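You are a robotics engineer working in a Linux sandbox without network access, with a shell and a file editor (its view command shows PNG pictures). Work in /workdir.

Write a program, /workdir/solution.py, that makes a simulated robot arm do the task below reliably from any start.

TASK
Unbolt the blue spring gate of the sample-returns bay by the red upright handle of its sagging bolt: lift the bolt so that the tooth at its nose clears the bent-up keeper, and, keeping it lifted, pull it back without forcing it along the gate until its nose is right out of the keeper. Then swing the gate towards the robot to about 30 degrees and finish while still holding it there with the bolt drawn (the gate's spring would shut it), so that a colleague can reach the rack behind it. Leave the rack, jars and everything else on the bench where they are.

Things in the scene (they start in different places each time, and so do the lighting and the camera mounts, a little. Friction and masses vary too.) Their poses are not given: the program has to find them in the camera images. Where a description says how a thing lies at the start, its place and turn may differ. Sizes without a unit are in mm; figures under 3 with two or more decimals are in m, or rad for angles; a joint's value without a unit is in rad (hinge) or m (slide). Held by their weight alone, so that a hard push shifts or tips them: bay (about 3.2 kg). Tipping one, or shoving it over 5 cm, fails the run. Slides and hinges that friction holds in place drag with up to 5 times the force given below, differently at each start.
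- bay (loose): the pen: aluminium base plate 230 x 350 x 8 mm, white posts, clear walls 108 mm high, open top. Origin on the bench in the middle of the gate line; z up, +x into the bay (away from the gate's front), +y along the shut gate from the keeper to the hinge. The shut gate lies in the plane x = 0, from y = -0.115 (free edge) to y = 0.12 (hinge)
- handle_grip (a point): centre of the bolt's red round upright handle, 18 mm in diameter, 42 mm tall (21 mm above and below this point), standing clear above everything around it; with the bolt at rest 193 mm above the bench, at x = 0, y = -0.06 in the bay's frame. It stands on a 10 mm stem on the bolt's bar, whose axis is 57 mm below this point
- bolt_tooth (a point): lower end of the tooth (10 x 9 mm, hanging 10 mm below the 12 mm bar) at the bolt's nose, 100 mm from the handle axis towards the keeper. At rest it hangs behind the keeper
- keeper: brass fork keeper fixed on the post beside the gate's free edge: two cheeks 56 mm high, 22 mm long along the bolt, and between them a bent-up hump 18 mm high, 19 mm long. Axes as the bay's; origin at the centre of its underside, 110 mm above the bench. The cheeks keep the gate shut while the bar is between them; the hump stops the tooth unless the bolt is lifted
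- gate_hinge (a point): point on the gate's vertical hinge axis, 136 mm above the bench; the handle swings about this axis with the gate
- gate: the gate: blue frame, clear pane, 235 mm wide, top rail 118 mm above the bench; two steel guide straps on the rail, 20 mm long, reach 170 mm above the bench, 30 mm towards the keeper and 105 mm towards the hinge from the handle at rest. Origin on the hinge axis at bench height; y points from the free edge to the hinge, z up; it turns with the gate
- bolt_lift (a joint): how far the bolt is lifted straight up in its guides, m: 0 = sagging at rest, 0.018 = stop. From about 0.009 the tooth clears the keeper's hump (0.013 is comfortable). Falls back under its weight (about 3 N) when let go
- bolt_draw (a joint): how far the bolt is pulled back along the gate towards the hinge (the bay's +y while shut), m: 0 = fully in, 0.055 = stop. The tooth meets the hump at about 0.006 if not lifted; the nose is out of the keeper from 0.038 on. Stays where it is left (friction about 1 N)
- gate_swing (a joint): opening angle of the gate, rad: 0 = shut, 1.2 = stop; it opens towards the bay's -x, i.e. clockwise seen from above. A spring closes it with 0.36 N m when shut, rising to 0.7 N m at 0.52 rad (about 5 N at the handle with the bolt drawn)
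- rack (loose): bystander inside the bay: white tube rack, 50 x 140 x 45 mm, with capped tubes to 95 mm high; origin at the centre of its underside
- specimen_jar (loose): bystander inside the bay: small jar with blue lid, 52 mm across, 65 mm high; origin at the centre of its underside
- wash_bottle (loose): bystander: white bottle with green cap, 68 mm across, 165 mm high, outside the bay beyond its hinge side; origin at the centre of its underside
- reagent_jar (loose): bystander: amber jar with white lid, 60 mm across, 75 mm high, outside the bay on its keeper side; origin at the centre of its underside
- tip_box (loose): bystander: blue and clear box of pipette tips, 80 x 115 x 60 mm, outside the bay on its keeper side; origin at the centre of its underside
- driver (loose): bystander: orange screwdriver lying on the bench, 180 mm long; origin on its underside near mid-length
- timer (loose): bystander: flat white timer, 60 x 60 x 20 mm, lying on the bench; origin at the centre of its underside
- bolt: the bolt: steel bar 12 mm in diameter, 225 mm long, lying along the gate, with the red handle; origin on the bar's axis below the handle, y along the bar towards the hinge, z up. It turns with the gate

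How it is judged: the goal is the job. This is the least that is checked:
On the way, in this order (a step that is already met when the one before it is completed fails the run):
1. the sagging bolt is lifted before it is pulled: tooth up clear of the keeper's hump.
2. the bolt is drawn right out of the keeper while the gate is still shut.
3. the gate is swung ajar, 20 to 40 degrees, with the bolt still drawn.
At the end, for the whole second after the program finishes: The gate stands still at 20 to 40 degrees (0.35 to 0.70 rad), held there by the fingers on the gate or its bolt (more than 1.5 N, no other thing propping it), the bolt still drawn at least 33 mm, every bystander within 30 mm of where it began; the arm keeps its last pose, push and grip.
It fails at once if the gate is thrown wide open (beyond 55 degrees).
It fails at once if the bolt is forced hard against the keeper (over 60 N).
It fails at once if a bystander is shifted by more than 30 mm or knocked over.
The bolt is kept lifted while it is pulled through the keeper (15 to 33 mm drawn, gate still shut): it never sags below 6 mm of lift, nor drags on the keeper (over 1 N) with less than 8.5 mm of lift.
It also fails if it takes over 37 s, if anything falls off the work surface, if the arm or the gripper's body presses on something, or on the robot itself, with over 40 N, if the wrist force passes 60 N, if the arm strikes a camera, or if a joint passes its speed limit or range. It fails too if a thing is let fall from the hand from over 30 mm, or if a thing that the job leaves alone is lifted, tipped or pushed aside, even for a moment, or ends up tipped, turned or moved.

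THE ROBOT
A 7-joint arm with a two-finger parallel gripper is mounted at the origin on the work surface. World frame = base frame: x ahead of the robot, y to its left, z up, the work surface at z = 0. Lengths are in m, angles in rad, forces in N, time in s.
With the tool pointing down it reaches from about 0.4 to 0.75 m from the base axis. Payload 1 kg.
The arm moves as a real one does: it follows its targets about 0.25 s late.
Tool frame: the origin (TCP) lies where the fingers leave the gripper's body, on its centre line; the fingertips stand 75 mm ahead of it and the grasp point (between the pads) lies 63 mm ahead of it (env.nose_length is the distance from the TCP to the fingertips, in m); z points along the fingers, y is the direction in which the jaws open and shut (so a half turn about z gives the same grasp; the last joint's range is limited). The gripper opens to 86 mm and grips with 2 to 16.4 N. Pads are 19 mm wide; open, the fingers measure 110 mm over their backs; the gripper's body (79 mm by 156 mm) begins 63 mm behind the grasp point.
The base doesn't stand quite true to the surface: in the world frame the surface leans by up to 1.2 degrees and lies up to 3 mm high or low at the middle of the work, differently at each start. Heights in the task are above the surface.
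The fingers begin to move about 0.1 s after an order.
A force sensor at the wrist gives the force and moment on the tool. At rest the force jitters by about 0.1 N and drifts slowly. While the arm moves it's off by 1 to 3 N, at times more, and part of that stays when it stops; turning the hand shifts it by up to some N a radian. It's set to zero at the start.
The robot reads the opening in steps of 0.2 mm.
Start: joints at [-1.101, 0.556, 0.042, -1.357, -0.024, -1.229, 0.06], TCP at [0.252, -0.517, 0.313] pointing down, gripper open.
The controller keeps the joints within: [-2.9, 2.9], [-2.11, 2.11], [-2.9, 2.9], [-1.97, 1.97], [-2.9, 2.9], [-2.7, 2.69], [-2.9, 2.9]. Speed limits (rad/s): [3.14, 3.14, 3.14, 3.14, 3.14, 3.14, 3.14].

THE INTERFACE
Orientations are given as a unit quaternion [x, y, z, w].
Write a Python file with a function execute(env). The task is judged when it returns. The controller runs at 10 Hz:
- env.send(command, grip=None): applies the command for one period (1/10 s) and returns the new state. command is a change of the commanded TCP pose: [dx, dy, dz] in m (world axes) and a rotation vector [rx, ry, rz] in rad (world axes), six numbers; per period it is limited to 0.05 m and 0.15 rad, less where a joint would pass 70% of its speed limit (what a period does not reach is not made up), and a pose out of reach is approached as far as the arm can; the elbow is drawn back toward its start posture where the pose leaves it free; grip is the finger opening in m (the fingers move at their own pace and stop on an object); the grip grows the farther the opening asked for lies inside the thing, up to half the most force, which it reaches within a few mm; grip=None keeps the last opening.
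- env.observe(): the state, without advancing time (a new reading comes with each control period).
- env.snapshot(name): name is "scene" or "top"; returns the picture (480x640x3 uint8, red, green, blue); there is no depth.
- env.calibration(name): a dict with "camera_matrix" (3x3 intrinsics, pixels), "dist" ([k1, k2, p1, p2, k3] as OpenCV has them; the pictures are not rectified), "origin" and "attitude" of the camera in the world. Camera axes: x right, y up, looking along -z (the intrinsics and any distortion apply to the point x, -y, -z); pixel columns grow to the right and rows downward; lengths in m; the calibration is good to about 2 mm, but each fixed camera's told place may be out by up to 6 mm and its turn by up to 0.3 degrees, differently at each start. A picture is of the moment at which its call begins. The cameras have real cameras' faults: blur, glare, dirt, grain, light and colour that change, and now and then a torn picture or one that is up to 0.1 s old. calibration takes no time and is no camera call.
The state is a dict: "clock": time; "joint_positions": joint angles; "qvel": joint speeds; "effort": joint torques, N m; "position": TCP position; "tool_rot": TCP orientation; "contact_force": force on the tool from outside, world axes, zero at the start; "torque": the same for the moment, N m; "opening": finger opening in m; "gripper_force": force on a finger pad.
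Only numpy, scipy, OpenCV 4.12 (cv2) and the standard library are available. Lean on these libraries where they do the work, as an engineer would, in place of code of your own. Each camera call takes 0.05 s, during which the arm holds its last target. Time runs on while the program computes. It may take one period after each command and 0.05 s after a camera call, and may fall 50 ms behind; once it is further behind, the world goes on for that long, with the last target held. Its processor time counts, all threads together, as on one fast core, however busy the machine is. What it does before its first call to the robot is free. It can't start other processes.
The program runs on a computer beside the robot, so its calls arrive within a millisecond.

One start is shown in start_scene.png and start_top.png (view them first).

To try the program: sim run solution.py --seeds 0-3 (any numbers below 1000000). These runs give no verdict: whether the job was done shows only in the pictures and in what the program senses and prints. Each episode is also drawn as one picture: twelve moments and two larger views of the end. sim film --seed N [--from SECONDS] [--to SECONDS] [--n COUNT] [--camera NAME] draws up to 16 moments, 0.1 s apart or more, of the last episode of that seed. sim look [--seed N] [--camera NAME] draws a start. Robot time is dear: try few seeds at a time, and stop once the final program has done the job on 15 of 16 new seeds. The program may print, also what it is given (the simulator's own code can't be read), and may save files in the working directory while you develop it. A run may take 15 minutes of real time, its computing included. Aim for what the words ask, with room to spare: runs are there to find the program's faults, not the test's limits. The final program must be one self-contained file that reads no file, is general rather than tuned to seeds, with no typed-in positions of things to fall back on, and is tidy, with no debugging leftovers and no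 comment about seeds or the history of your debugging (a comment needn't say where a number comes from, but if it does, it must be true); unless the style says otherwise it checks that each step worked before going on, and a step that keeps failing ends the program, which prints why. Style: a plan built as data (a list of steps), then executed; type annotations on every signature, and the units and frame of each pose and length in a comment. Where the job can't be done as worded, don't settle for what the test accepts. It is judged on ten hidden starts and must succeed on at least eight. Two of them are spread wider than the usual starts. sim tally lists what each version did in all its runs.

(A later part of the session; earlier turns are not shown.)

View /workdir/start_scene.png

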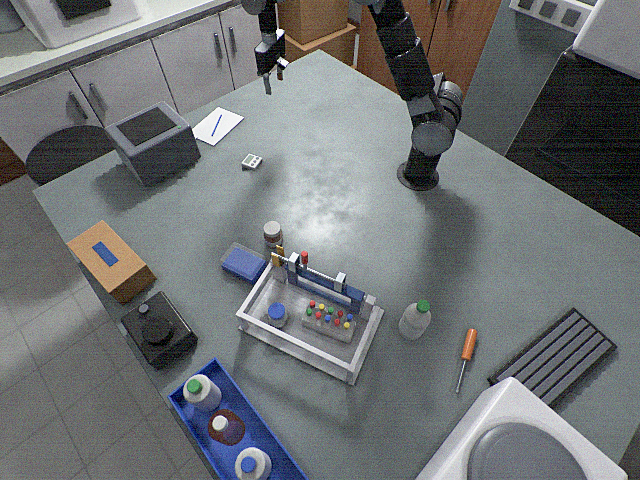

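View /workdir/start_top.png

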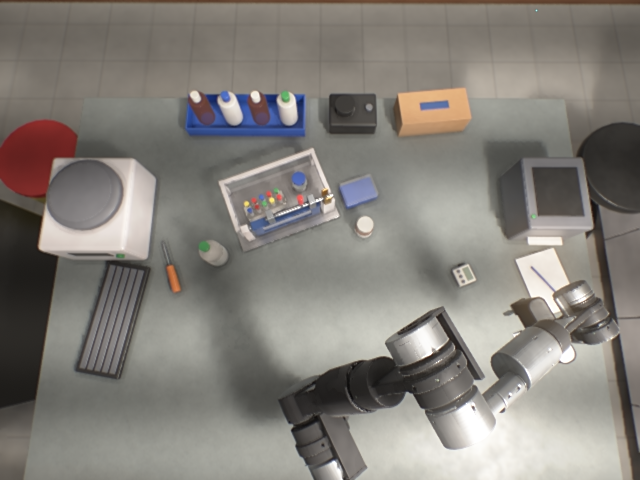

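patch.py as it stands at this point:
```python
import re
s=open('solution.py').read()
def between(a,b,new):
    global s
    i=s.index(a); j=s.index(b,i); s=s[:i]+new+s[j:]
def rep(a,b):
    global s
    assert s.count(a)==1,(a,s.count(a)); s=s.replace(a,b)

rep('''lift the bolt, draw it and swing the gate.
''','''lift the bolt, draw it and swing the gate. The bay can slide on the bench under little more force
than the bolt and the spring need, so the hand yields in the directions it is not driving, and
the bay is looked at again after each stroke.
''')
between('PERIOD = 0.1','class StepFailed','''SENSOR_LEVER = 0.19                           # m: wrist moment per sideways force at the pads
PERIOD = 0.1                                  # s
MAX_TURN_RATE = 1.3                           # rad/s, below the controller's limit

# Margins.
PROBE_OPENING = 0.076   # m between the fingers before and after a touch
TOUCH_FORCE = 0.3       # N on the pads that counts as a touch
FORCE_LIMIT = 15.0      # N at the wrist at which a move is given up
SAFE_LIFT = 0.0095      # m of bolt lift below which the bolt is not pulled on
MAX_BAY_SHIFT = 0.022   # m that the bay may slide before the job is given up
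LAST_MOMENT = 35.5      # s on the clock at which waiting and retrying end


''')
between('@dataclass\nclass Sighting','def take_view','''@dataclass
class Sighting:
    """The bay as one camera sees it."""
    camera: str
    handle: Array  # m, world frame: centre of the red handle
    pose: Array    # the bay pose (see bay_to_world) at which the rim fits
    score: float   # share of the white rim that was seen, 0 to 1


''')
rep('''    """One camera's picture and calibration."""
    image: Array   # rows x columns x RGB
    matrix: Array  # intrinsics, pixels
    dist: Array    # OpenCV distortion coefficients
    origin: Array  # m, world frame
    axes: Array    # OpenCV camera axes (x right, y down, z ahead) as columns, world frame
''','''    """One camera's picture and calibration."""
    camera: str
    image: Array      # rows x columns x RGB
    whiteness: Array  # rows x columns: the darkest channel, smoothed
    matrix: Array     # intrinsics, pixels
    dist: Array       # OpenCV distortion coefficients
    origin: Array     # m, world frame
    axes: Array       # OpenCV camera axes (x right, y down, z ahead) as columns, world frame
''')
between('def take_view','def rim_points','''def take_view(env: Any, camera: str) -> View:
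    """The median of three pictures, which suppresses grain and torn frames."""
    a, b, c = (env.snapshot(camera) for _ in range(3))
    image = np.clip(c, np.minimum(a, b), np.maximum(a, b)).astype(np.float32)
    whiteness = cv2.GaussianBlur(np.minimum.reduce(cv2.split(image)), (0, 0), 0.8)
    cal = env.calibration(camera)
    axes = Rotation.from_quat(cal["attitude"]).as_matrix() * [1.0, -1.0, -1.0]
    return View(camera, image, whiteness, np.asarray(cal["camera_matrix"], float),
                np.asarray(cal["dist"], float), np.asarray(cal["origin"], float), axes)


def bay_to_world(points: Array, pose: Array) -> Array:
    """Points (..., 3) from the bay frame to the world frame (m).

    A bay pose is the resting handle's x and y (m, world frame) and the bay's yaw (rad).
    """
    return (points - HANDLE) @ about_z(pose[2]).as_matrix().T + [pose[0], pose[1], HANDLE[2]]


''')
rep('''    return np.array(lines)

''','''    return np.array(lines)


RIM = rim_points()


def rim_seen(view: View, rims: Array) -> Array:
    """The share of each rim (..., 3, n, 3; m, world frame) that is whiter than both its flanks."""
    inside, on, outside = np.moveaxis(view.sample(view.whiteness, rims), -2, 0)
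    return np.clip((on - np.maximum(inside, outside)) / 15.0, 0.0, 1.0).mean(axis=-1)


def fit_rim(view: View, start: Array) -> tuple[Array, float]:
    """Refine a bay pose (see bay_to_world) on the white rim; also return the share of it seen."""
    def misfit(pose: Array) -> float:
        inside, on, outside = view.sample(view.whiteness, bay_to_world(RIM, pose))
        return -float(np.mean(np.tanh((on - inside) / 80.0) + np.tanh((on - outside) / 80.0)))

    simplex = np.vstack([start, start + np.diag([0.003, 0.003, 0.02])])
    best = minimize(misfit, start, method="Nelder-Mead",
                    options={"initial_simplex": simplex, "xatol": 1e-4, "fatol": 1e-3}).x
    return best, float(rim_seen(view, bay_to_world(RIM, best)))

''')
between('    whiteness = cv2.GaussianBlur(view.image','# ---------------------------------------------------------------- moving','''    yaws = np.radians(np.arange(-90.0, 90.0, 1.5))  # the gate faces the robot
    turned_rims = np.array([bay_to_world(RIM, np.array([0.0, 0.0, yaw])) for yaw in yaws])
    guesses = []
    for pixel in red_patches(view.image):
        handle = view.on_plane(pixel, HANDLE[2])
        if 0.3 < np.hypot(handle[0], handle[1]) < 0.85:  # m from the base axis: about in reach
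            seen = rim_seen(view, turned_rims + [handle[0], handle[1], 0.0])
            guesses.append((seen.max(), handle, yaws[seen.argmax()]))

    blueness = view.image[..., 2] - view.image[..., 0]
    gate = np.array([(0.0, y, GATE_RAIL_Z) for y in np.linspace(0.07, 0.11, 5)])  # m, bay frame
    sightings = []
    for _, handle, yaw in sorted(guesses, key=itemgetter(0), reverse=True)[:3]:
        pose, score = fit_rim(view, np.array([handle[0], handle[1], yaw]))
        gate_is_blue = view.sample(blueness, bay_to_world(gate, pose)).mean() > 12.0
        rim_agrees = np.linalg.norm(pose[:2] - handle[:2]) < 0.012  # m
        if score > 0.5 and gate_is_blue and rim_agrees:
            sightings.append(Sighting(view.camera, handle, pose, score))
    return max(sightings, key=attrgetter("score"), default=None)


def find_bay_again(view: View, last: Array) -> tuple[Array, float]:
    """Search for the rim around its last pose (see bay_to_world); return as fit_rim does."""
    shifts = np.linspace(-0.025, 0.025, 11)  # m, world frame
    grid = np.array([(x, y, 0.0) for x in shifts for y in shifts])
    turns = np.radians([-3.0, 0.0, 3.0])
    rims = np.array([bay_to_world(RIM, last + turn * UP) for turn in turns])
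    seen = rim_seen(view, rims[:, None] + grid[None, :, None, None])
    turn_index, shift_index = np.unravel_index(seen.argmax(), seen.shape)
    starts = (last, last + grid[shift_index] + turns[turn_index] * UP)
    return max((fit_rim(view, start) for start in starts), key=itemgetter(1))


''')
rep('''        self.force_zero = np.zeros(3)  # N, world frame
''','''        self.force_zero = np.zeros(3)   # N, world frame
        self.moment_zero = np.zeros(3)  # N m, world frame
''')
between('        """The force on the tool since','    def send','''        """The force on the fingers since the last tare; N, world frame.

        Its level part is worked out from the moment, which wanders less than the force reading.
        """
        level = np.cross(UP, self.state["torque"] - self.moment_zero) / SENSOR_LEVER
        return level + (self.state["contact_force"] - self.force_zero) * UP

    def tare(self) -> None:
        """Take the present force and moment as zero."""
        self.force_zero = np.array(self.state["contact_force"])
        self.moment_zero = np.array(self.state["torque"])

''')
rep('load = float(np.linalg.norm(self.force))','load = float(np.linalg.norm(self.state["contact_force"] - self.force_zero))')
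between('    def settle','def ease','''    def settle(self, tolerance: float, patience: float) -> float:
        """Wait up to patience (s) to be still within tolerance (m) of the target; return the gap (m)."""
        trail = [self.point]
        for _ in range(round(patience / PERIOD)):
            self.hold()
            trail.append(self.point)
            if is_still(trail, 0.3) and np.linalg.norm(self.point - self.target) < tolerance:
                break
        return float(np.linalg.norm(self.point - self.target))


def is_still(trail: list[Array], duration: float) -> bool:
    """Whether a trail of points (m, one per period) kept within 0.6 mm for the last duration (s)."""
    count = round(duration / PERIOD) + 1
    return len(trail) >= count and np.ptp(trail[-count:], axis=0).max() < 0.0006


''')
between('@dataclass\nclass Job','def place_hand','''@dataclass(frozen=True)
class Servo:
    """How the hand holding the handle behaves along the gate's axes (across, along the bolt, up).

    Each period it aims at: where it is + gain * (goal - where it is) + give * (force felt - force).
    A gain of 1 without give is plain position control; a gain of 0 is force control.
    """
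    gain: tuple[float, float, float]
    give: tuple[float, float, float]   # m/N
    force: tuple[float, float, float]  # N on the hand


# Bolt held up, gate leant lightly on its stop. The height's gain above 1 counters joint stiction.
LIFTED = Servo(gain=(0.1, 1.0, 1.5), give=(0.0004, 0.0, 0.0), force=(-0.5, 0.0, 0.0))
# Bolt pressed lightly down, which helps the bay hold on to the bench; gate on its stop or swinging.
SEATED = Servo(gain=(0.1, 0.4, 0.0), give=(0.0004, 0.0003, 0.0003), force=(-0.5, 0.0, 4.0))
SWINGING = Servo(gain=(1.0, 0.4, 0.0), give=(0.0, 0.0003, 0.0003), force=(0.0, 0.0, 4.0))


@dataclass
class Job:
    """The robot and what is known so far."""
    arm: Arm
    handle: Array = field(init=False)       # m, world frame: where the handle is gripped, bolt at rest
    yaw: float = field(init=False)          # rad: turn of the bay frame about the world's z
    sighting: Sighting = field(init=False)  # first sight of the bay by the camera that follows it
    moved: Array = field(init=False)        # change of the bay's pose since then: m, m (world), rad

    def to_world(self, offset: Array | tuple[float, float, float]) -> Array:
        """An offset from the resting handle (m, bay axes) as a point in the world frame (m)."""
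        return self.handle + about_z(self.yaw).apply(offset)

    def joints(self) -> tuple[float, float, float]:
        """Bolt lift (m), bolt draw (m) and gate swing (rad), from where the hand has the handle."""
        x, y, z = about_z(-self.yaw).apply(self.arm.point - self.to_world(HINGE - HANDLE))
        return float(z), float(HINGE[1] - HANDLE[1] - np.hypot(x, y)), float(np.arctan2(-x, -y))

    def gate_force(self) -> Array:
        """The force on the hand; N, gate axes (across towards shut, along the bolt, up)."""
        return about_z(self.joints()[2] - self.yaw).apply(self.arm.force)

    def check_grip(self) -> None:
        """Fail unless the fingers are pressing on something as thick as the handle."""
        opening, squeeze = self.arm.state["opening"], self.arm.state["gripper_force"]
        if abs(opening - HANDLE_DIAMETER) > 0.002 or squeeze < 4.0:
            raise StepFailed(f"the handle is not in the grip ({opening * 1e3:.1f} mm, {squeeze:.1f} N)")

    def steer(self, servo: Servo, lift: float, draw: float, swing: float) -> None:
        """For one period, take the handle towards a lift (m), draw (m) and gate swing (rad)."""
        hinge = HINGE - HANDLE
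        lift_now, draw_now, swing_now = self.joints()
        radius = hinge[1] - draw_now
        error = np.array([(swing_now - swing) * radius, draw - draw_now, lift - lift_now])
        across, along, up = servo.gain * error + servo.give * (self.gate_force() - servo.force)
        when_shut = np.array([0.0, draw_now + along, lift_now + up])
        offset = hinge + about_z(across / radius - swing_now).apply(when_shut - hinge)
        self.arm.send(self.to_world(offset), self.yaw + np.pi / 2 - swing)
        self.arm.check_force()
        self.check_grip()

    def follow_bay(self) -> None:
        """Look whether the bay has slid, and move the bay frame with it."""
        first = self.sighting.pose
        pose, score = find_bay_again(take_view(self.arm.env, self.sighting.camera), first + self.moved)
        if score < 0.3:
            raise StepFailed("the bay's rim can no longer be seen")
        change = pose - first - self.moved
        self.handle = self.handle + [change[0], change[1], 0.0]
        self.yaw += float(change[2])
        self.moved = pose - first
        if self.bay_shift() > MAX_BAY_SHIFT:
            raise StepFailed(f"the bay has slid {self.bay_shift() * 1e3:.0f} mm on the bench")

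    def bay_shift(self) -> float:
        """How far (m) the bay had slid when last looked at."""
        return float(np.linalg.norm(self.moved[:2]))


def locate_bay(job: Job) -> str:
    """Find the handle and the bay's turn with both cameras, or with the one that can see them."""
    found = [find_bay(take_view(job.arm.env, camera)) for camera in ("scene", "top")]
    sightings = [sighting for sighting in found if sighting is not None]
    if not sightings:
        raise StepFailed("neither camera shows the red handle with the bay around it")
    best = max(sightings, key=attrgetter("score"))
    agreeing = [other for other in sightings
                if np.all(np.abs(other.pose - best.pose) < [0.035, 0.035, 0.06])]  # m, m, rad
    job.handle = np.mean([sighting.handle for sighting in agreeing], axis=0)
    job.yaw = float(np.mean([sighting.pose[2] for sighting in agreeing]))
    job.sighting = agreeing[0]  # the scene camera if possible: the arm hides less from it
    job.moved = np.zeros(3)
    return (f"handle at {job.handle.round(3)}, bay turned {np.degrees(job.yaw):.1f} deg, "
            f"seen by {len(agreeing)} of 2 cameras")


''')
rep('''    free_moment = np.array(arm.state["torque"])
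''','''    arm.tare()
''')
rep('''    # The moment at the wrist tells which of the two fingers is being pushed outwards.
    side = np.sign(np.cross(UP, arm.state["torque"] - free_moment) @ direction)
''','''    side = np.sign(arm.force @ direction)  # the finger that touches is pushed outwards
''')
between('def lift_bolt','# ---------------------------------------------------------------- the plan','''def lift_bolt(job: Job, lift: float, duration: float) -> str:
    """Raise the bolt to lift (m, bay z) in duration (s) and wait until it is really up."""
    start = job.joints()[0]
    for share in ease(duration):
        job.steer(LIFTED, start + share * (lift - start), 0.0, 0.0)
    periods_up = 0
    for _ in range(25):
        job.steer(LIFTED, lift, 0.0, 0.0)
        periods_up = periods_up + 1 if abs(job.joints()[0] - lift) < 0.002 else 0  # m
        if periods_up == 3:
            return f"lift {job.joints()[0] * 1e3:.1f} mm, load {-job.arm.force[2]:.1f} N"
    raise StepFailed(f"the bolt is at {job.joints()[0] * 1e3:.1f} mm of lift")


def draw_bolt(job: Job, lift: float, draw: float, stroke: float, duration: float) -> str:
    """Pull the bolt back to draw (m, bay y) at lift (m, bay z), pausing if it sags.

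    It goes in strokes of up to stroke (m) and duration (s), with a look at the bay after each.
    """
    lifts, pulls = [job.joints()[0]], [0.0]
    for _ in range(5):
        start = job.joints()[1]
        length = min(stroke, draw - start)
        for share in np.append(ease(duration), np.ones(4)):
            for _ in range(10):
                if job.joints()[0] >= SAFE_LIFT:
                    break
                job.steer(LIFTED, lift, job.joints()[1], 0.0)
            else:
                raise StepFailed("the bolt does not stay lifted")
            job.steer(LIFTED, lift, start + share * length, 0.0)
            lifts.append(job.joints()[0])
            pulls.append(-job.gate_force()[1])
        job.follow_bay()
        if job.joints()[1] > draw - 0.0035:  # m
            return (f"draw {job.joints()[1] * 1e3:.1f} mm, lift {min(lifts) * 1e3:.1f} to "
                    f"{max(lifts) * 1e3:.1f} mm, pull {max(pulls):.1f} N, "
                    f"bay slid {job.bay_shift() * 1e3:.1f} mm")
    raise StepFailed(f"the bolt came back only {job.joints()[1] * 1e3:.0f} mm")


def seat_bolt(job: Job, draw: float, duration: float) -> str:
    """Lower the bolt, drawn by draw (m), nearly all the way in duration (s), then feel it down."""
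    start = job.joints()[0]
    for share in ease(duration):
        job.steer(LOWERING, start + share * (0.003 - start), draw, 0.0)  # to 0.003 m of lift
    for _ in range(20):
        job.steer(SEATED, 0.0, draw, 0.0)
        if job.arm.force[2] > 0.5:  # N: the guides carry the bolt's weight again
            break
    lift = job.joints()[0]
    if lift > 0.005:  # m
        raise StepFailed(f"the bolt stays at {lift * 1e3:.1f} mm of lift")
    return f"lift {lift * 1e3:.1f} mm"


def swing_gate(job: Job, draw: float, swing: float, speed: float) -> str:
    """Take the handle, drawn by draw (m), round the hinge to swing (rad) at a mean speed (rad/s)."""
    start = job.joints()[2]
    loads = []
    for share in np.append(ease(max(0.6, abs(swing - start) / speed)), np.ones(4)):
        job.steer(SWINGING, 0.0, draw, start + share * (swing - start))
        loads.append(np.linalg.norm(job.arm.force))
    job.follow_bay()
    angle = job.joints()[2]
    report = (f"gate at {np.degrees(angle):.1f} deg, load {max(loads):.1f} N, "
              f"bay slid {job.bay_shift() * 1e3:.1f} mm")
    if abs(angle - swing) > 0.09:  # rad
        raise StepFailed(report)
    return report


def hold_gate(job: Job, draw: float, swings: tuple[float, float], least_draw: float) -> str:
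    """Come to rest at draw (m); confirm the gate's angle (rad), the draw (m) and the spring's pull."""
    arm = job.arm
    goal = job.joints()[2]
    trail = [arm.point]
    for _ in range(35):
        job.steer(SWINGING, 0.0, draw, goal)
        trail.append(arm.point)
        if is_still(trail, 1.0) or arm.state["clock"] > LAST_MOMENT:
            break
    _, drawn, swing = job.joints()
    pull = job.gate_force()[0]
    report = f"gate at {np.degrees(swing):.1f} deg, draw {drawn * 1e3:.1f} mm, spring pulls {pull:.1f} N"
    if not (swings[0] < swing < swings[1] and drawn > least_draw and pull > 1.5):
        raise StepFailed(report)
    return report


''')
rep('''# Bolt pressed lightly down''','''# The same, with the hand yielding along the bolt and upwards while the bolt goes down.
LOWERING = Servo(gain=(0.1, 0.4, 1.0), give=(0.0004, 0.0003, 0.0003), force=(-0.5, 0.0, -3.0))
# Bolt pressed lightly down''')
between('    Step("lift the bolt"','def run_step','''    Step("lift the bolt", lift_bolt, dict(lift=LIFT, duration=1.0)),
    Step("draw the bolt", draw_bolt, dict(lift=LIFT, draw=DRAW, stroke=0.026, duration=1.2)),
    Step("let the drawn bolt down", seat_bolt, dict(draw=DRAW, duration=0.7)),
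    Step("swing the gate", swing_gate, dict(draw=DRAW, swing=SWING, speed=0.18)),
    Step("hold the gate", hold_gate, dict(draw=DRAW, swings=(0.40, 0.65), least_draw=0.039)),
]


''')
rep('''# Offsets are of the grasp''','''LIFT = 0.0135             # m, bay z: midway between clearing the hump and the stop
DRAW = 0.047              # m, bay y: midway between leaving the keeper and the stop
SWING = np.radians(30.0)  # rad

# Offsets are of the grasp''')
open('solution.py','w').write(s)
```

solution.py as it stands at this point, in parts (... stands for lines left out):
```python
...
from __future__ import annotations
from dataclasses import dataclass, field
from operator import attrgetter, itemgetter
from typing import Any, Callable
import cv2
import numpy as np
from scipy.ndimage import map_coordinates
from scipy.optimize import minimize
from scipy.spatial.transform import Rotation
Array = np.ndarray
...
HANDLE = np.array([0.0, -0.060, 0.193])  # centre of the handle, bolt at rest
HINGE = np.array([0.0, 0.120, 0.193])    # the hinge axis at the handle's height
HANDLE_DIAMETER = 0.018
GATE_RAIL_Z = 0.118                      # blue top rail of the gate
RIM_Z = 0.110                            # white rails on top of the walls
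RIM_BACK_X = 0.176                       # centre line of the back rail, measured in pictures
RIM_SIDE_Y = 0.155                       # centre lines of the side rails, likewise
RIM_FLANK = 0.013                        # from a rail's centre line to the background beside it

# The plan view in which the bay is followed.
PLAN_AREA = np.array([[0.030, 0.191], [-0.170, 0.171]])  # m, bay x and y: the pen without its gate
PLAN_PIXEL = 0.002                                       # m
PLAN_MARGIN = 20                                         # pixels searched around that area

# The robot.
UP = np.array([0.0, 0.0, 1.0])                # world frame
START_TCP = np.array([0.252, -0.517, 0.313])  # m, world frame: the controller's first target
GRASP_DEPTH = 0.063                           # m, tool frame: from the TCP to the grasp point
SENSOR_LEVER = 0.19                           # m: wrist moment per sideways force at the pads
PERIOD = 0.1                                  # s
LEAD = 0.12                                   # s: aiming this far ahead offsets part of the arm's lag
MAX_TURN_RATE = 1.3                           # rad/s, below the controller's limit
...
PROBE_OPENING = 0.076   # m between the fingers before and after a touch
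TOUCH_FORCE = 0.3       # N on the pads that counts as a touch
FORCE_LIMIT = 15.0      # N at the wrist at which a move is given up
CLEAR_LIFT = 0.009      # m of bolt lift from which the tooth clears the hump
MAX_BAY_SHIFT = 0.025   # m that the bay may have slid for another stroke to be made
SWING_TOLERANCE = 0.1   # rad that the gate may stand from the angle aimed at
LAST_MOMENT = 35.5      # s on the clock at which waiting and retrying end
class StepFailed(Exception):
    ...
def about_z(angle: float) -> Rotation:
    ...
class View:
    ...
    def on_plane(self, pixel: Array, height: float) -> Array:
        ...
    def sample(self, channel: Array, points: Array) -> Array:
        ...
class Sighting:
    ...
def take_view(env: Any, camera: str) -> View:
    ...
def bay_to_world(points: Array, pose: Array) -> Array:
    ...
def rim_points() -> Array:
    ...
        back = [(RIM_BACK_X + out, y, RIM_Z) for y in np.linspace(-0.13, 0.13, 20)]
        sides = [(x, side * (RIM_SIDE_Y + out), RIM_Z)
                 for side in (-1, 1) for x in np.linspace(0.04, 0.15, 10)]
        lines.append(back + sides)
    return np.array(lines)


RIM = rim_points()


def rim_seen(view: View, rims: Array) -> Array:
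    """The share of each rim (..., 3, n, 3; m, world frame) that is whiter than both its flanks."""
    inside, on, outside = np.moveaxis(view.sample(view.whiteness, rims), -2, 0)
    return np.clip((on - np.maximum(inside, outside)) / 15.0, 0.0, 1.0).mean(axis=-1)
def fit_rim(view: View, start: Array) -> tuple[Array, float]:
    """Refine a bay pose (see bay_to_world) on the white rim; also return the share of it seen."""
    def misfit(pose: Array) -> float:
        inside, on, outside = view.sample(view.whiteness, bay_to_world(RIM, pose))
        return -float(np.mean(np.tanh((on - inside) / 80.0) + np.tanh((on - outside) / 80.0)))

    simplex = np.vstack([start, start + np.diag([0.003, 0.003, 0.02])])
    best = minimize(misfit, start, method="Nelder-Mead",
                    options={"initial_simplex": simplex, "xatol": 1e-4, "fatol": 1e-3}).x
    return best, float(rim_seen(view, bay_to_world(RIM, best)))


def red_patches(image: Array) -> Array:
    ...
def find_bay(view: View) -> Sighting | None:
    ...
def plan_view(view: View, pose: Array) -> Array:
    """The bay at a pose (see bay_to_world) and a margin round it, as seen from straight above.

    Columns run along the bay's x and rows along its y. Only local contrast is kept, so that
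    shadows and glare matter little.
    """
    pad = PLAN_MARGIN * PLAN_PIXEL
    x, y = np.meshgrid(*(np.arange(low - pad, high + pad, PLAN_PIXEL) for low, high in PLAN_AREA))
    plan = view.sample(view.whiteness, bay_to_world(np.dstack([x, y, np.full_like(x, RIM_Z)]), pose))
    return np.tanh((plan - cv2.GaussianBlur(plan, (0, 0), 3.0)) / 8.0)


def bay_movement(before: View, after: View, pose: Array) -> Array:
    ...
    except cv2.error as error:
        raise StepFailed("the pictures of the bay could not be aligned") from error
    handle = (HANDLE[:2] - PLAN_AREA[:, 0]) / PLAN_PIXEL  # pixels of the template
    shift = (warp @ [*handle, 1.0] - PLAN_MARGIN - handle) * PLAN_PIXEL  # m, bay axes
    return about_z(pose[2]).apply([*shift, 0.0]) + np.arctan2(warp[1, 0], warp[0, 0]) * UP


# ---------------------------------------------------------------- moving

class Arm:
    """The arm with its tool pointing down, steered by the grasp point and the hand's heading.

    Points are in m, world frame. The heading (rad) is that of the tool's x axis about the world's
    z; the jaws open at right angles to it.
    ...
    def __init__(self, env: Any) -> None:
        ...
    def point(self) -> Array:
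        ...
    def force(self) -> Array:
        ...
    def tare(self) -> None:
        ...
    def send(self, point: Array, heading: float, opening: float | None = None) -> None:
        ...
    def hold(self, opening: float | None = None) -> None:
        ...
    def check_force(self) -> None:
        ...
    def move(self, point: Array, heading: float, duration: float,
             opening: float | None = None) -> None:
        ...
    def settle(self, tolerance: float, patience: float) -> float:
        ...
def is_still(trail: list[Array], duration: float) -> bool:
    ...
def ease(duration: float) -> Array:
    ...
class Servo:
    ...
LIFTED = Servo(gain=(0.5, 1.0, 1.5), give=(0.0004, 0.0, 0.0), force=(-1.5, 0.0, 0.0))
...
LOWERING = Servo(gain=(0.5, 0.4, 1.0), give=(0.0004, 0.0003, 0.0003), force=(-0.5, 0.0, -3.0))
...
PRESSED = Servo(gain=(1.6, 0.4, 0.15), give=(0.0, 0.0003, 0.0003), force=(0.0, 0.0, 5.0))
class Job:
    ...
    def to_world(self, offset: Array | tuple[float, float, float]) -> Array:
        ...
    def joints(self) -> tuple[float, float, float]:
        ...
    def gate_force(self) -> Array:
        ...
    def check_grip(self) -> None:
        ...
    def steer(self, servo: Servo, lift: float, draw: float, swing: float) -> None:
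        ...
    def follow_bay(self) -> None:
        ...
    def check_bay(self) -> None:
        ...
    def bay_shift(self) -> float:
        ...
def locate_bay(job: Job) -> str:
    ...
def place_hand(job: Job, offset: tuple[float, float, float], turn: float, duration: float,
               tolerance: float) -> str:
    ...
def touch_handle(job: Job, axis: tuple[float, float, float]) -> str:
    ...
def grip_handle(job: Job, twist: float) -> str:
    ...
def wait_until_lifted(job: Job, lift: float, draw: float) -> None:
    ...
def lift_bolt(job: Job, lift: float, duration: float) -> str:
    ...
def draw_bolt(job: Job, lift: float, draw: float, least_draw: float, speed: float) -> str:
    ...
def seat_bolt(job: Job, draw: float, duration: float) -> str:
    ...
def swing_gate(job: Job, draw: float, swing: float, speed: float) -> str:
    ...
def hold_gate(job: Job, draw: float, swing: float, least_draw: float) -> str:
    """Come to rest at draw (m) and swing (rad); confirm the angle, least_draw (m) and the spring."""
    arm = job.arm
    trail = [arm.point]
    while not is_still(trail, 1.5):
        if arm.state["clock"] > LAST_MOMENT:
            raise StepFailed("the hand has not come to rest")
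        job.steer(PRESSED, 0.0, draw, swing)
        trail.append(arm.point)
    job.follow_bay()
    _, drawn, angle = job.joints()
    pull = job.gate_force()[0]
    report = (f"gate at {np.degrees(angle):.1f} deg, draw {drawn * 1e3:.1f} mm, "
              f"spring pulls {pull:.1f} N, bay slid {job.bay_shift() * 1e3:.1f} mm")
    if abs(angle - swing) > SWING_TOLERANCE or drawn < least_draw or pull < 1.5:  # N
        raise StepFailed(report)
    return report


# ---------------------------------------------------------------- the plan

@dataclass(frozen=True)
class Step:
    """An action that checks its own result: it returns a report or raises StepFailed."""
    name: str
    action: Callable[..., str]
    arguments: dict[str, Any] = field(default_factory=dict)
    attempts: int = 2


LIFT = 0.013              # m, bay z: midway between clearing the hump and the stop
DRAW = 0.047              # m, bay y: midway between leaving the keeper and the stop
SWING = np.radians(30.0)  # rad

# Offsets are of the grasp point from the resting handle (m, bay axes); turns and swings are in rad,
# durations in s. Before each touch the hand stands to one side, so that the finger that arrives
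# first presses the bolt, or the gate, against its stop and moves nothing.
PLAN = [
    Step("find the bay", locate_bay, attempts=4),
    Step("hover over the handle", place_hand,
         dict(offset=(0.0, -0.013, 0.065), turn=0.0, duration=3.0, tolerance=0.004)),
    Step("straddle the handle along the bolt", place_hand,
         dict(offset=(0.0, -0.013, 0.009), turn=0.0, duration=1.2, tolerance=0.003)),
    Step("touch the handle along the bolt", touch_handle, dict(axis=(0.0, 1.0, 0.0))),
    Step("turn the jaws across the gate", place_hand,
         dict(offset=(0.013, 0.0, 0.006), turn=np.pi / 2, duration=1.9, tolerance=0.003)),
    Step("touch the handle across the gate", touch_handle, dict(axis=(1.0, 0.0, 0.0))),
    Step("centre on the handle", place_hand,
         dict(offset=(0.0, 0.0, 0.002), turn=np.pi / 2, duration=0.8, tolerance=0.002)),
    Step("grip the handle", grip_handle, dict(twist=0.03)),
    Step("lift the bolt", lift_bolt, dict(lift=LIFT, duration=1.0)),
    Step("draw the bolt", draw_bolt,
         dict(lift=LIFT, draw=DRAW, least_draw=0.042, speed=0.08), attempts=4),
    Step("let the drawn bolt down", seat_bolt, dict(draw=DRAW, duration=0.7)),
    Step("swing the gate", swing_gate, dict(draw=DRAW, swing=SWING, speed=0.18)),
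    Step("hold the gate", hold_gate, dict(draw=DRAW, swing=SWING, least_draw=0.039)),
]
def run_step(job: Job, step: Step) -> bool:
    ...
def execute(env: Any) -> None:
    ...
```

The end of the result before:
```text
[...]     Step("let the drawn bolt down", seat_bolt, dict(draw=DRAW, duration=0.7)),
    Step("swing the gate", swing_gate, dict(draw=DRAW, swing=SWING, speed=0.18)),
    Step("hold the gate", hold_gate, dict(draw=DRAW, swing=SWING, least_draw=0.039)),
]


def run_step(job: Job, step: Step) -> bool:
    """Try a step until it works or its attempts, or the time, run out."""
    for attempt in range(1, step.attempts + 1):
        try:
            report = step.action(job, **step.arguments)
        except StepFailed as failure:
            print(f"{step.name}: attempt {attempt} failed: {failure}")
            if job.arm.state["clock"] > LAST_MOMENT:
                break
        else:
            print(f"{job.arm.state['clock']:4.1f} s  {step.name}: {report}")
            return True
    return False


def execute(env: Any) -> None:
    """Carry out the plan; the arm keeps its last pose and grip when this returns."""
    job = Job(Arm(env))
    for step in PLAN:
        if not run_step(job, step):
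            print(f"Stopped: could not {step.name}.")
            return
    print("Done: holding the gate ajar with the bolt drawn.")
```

```bash
cd /workdir; cat > patch6.py <<'E'
exec(open('patch.py').read().split("rep('''lift the bolt")[0])
between('# The plan view in which','# The robot.','''# The flattened picture in which the bay is followed.
FLAT_AREA = np.array([[0.030, 0.191], [-0.170, 0.171]])  # m, bay x and y: the pen without its gate
FLAT_PIXEL = 0.002                                       # m
FLAT_MARGIN = 20                                         # pixels searched around that area

''')
s=s.replace('PLAN_AREA','FLAT_AREA').replace('PLAN_PIXEL','FLAT_PIXEL').replace('PLAN_MARGIN','FLAT_MARGIN').replace('plan_view','flatten')
i=s.index('def flatten');j=s.index('# ---------------------------------------------------------------- moving')
s=s[:i]+re.sub(r'\bplan\b','flat',s[i:j])+s[j:]
s=s.replace('bay z: midway','bay z: about midway').replace('bay y: midway','bay y: about midway')
rep('dict(draw=DRAW, swing=SWING, speed=0.18)),','dict(draw=DRAW, swing=SWING, speed=0.18), attempts=3),')
rep('RIM = rim_points()','RIM = rim_points()  # m, bay frame')
rep('''    def misfit(pose: Array) -> float:
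''','''    def misfit(pose: Array) -> float:
        """Least where the rails at this pose stand out most from their flanks."""
''')
open('solution.py','w').write(s)
E
python3 patch6.py; python3 -m pyflakes solution.py 2>&1 | head; F="-e hover -e straddle -e turn.the -e centre -e grip.the"; sim run solution.py --seeds 100-103 | grep -v $F; sim tally | tail -2
```

```text
seed 100: ran (27.75 s, 0.1 s of it while the program computed)
  peaks (forces smoothed over 0.04 s; joint_speed as a share of its limit): {'wrist_N': 12.77, 'joint_speed': 0.34}
  printed:
     0.0 s  find the bay: handle at [0.591 0.007 0.193], bay turned -0.5 deg, seen by 2 of 2 cameras
     8.6 s  touch the handle along the bolt: the handle lies +4.8 mm from where it was seen
    14.4 s  touch the handle across the gate: the handle lies +2.4 mm from where it was seen
    17.9 s  lift the bolt: lift 14.0 mm, load 3.0 N
    19.2 s  draw the bolt: draw 48.6 mm, lift 12.8 to 15.3 mm, pull 2.6 N, bay slid 0.1 mm
    21.2 s  let the drawn bolt down: lift -0.1 mm
    24.6 s  swing the gate: gate at 29.1 deg, load 11.4 N, bay slid 0.3 mm
    26.3 s  hold the gate: gate at 29.3 deg, draw 44.6 mm, spring pulls 3.9 N, bay slid 0.2 mm
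    Done: holding the gate ajar with the bolt drawn.
seed 101: ran (27.93 s, 0.08 s of it while the program computed)
  peaks (forces smoothed over 0.04 s; joint_speed as a share of its limit): {'wrist_N': 12.51, 'joint_speed': 0.35}
  printed:
     0.0 s  find the bay: handle at [0.621 0.028 0.193], bay turned 19.9 deg, seen by 2 of 2 cameras
     9.0 s  touch the handle along the bolt: the handle lies +0.2 mm from where it was seen
    14.5 s  touch the handle across the gate: the handle lies -1.5 mm from where it was seen
    18.0 s  lift the bolt: lift 14.1 mm, load 3.2 N
    19.3 s  draw the bolt: draw 47.7 mm, lift 13.3 to 14.4 mm, pull 5.0 N, bay slid 0.1 mm
    21.4 s  let the drawn bolt down: lift -0.7 mm
    24.8 s  swing the gate: gate at 29.3 deg, load 12.2 N, bay slid 0.2 mm
    26.5 s  hold the gate: gate at 29.4 deg, draw 48.6 mm, spring pulls 5.0 N, bay slid 0.2 mm
    Done: holding the gate ajar with the bolt drawn.
seed 102: ran (27.73 s, 0.08 s of it while the program computed)
  peaks (forces smoothed over 0.04 s; joint_speed as a share of its limit): {'wrist_N': 11.49, 'joint_speed': 0.34}
  printed:
     0.0 s  find the bay: handle at [ 0.547 -0.083  0.193], bay turned 10.0 deg, seen by 2 of 2 cameras
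     9.1 s  touch the handle along the bolt: the handle lies -2.0 mm from where it was seen
    14.4 s  touch the handle across the gate: the handle lies -3.7 mm from where it was seen
    18.0 s  lift the bolt: lift 13.9 mm, load 3.1 N
    19.3 s  draw the bolt: draw 46.5 mm, lift 13.3 to 14.0 mm, pull 4.9 N, bay slid 0.0 mm
    21.2 s  let the drawn bolt down: lift 0.5 mm
    24.6 s  swing the gate: gate at 28.8 deg, load 10.4 N, bay slid 0.0 mm
    26.3 s  hold the gate: gate at 29.0 deg, draw 47.1 mm, spring pulls 4.1 N, bay slid 0.1 mm
    Done: holding the gate ajar with the bolt drawn.
seed 103: ran (28.62 s, 0.07 s of it while the program computed)
  peaks (forces smoothed over 0.04 s; joint_speed as a share of its limit): {'wrist_N': 12.26, 'joint_speed': 0.35}
  printed:
     0.0 s  find the bay: handle at [ 0.583 -0.001  0.193], bay turned 10.5 deg, seen by 2 of 2 cameras
     9.4 s  touch the handle along the bolt: the handle lies -3.3 mm from where it was seen
    15.2 s  touch the handle across the gate: the handle lies +1.2 mm from where it was seen
    18.7 s  lift the bolt: lift 14.0 mm, load 2.7 N
    20.0 s  draw the bolt: draw 50.2 mm, lift 13.2 to 13.9 mm, pull 3.5 N, bay slid 0.2 mm
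    22.1 s  let the drawn bolt down: lift -0.1 mm
    25.5 s  swing the gate: gate at 29.3 deg, load 11.8 N, bay slid 0.1 mm
    27.2 s  hold the gate: gate at 29.3 deg, draw 45.5 mm, spring pulls 4.3 N, bay slid 0.1 mm
    Done: holding the gate ajar with the bolt drawn.
seed 100 drawn, picture: /workdir/pics/film_24_100.png
seed 101 drawn, picture: /workdir/pics/film_24_101.png
seed 102 drawn, picture: /workdir/pics/film_24_102.png
seed 103 drawn, picture: /workdir/pics/film_24_103.png
4 run
version 9, dev.py: 6 runs, on seeds 10,20-24; peak wrist force 12 N, highest fall 0 mm, largest shift of a thing to be left alone 9 mm
version 10, solution.py as it stands: 4 runs, on seeds 100-103; peak wrist force 13 N, highest fall 0 mm, largest shift of a thing to be left alone 0 mm
```

```bash
cd /workdir; F="-e hover -e straddle -e turn.the -e centre -e grip.the -e printed -e drawn,.pic"; sim run solution.py --seeds 104-109 | grep -v $F; sim tally | tail -1
```

View /workdir/pics/film_24_101.png

```text
seed 104: ran (28.43 s, 0.08 s of it while the program computed)
  peaks (forces smoothed over 0.04 s; joint_speed as a share of its limit): {'wrist_N': 11.31, 'joint_speed': 0.35}
     0.0 s  find the bay: handle at [0.579 0.016 0.193], bay turned -14.3 deg, seen by 2 of 2 cameras
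     9.2 s  touch the handle along the bolt: the handle lies -0.8 mm from where it was seen
    15.2 s  touch the handle across the gate: the handle lies +3.8 mm from where it was seen
    18.6 s  lift the bolt: lift 13.7 mm, load 2.6 N
    19.9 s  draw the bolt: draw 49.3 mm, lift 12.6 to 15.7 mm, pull 3.4 N, bay slid 0.3 mm
    21.8 s  let the drawn bolt down: lift 0.4 mm
    25.1 s  swing the gate: gate at 27.8 deg, load 11.1 N, bay slid 0.3 mm
    27.0 s  hold the gate: gate at 28.4 deg, draw 47.6 mm, spring pulls 4.6 N, bay slid 0.3 mm
    Done: holding the gate ajar with the bolt drawn.
seed 105: ran (29.02 s, 0.07 s of it while the program computed)
  peaks (forces smoothed over 0.04 s; joint_speed as a share of its limit): {'wrist_N': 9.36, 'joint_speed': 0.35}
     0.0 s  find the bay: handle at [0.539 0.004 0.193], bay turned -2.2 deg, seen by 2 of 2 cameras
     9.1 s  touch the handle along the bolt: the handle lies -0.2 mm from where it was seen
    13.5 s  touch the handle across the gate: the handle lies -0.3 mm from where it was seen
    17.5 s  lift the bolt: lift 13.9 mm, load 3.0 N
    18.8 s  draw the bolt: draw 44.8 mm, lift 13.1 to 15.4 mm, pull 5.3 N, bay slid 0.1 mm
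    21.6 s  let the drawn bolt down: lift -0.1 mm
    25.0 s  swing the gate: gate at 26.0 deg, load 8.4 N, bay slid 8.2 mm
    27.6 s  hold the gate: gate at 27.6 deg, draw 52.7 mm, spring pulls 5.3 N, bay slid 12.1 mm
    Done: holding the gate ajar with the bolt drawn.
seed 106: ran (27.72 s, 0.07 s of it while the program computed)
  peaks (forces smoothed over 0.04 s; joint_speed as a share of its limit): {'wrist_N': 12.4, 'joint_speed': 0.34}
     0.0 s  find the bay: handle at [ 0.572 -0.07   0.193], bay turned -6.9 deg, seen by 2 of 2 cameras
     8.7 s  touch the handle along the bolt: the handle lies +4.3 mm from where it was seen
    14.4 s  touch the handle across the gate: the handle lies +0.3 mm from where it was seen
    17.9 s  lift the bolt: lift 13.9 mm, load 1.9 N
    19.2 s  draw the bolt: draw 48.1 mm, lift 12.9 to 14.9 mm, pull 1.8 N, bay slid 0.3 mm
    21.2 s  let the drawn bolt down: lift 0.5 mm
    24.6 s  swing the gate: gate at 29.1 deg, load 11.4 N, bay slid 0.2 mm
    26.3 s  hold the gate: gate at 29.2 deg, draw 44.2 mm, spring pulls 4.1 N, bay slid 0.2 mm
    Done: holding the gate ajar with the bolt drawn.
seed 107: ran (27.53 s, 0.08 s of it while the program computed)
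  peaks (forces smoothed over 0.04 s; joint_speed as a share of its limit): {'wrist_N': 12.34, 'joint_speed': 0.34}
     0.0 s  find the bay: handle at [ 0.594 -0.129  0.193], bay turned -13.8 deg, seen by 2 of 2 cameras
     8.5 s  touch the handle along the bolt: the handle lies +2.8 mm from where it was seen
    13.7 s  touch the handle across the gate: the handle lies -3.8 mm from where it was seen
    17.3 s  lift the bolt: lift 13.8 mm, load 1.9 N
    18.6 s  draw the bolt: draw 48.1 mm, lift 12.9 to 15.6 mm, pull 2.2 N, bay slid 0.2 mm
    21.0 s  let the drawn bolt down: lift -1.0 mm
    24.4 s  swing the gate: gate at 29.4 deg, load 11.7 N, bay slid 0.1 mm
    26.1 s  hold the gate: gate at 29.4 deg, draw 43.9 mm, spring pulls 3.8 N, bay slid 0.1 mm
    Done: holding the gate ajar with the bolt drawn.
seed 108: ran (28.01 s, 0.06 s of it while the program computed)
  peaks (forces smoothed over 0.04 s; joint_speed as a share of its limit): {'wrist_N': 11.37, 'joint_speed': 0.34}
     0.0 s  find the bay: handle at [0.577 0.089 0.193], bay turned 11.8 deg, seen by 2 of 2 cameras
     8.7 s  touch the handle along the bolt: the handle lies +2.4 mm from where it was seen
    14.7 s  touch the handle across the gate: the handle lies +3.8 mm from where it was seen
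    18.1 s  lift the bolt: lift 13.9 mm, load 1.5 N
    19.4 s  draw the bolt: draw 47.9 mm, lift 12.9 to 14.1 mm, pull 4.1 N, bay slid 0.0 mm
    21.5 s  let the drawn bolt down: lift 0.2 mm
    24.9 s  swing the gate: gate at 29.1 deg, load 11.1 N, bay slid 0.1 mm
    26.6 s  hold the gate: gate at 29.2 deg, draw 48.5 mm, spring pulls 4.3 N, bay slid 0.1 mm
    Done: holding the gate ajar with the bolt drawn.
seed 109: ran (28.23 s, 0.08 s of it while the program computed)
  peaks (forces smoothed over 0.04 s; joint_speed as a share of its limit): {'wrist_N': 11.35, 'joint_speed': 0.34}
     0.0 s  find the bay: handle at [ 0.575 -0.052  0.193], bay turned -11.0 deg, seen by 2 of 2 cameras
     8.8 s  touch the handle along the bolt: the handle lies +3.9 mm from where it was seen
    14.7 s  touch the handle across the gate: the handle lies +2.4 mm from where it was seen
    18.2 s  lift the bolt: lift 14.0 mm, load 2.7 N
    19.5 s  draw the bolt: draw 49.3 mm, lift 12.8 to 15.8 mm, pull 4.3 N, bay slid 0.6 mm
    21.7 s  let the drawn bolt down: lift -0.8 mm
    25.1 s  swing the gate: gate at 28.5 deg, load 10.4 N, bay slid 0.3 mm
    26.8 s  hold the gate: gate at 28.7 deg, draw 48.9 mm, spring pulls 4.3 N, bay slid 0.3 mm
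    Done: holding the gate ajar with the bolt drawn.
6 run
version 10, solution.py as it stands: 10 runs, on seeds 100-109; peak wrist force 13 N, highest fall 0 mm, largest shift of a thing to be left alone 10 mm
```

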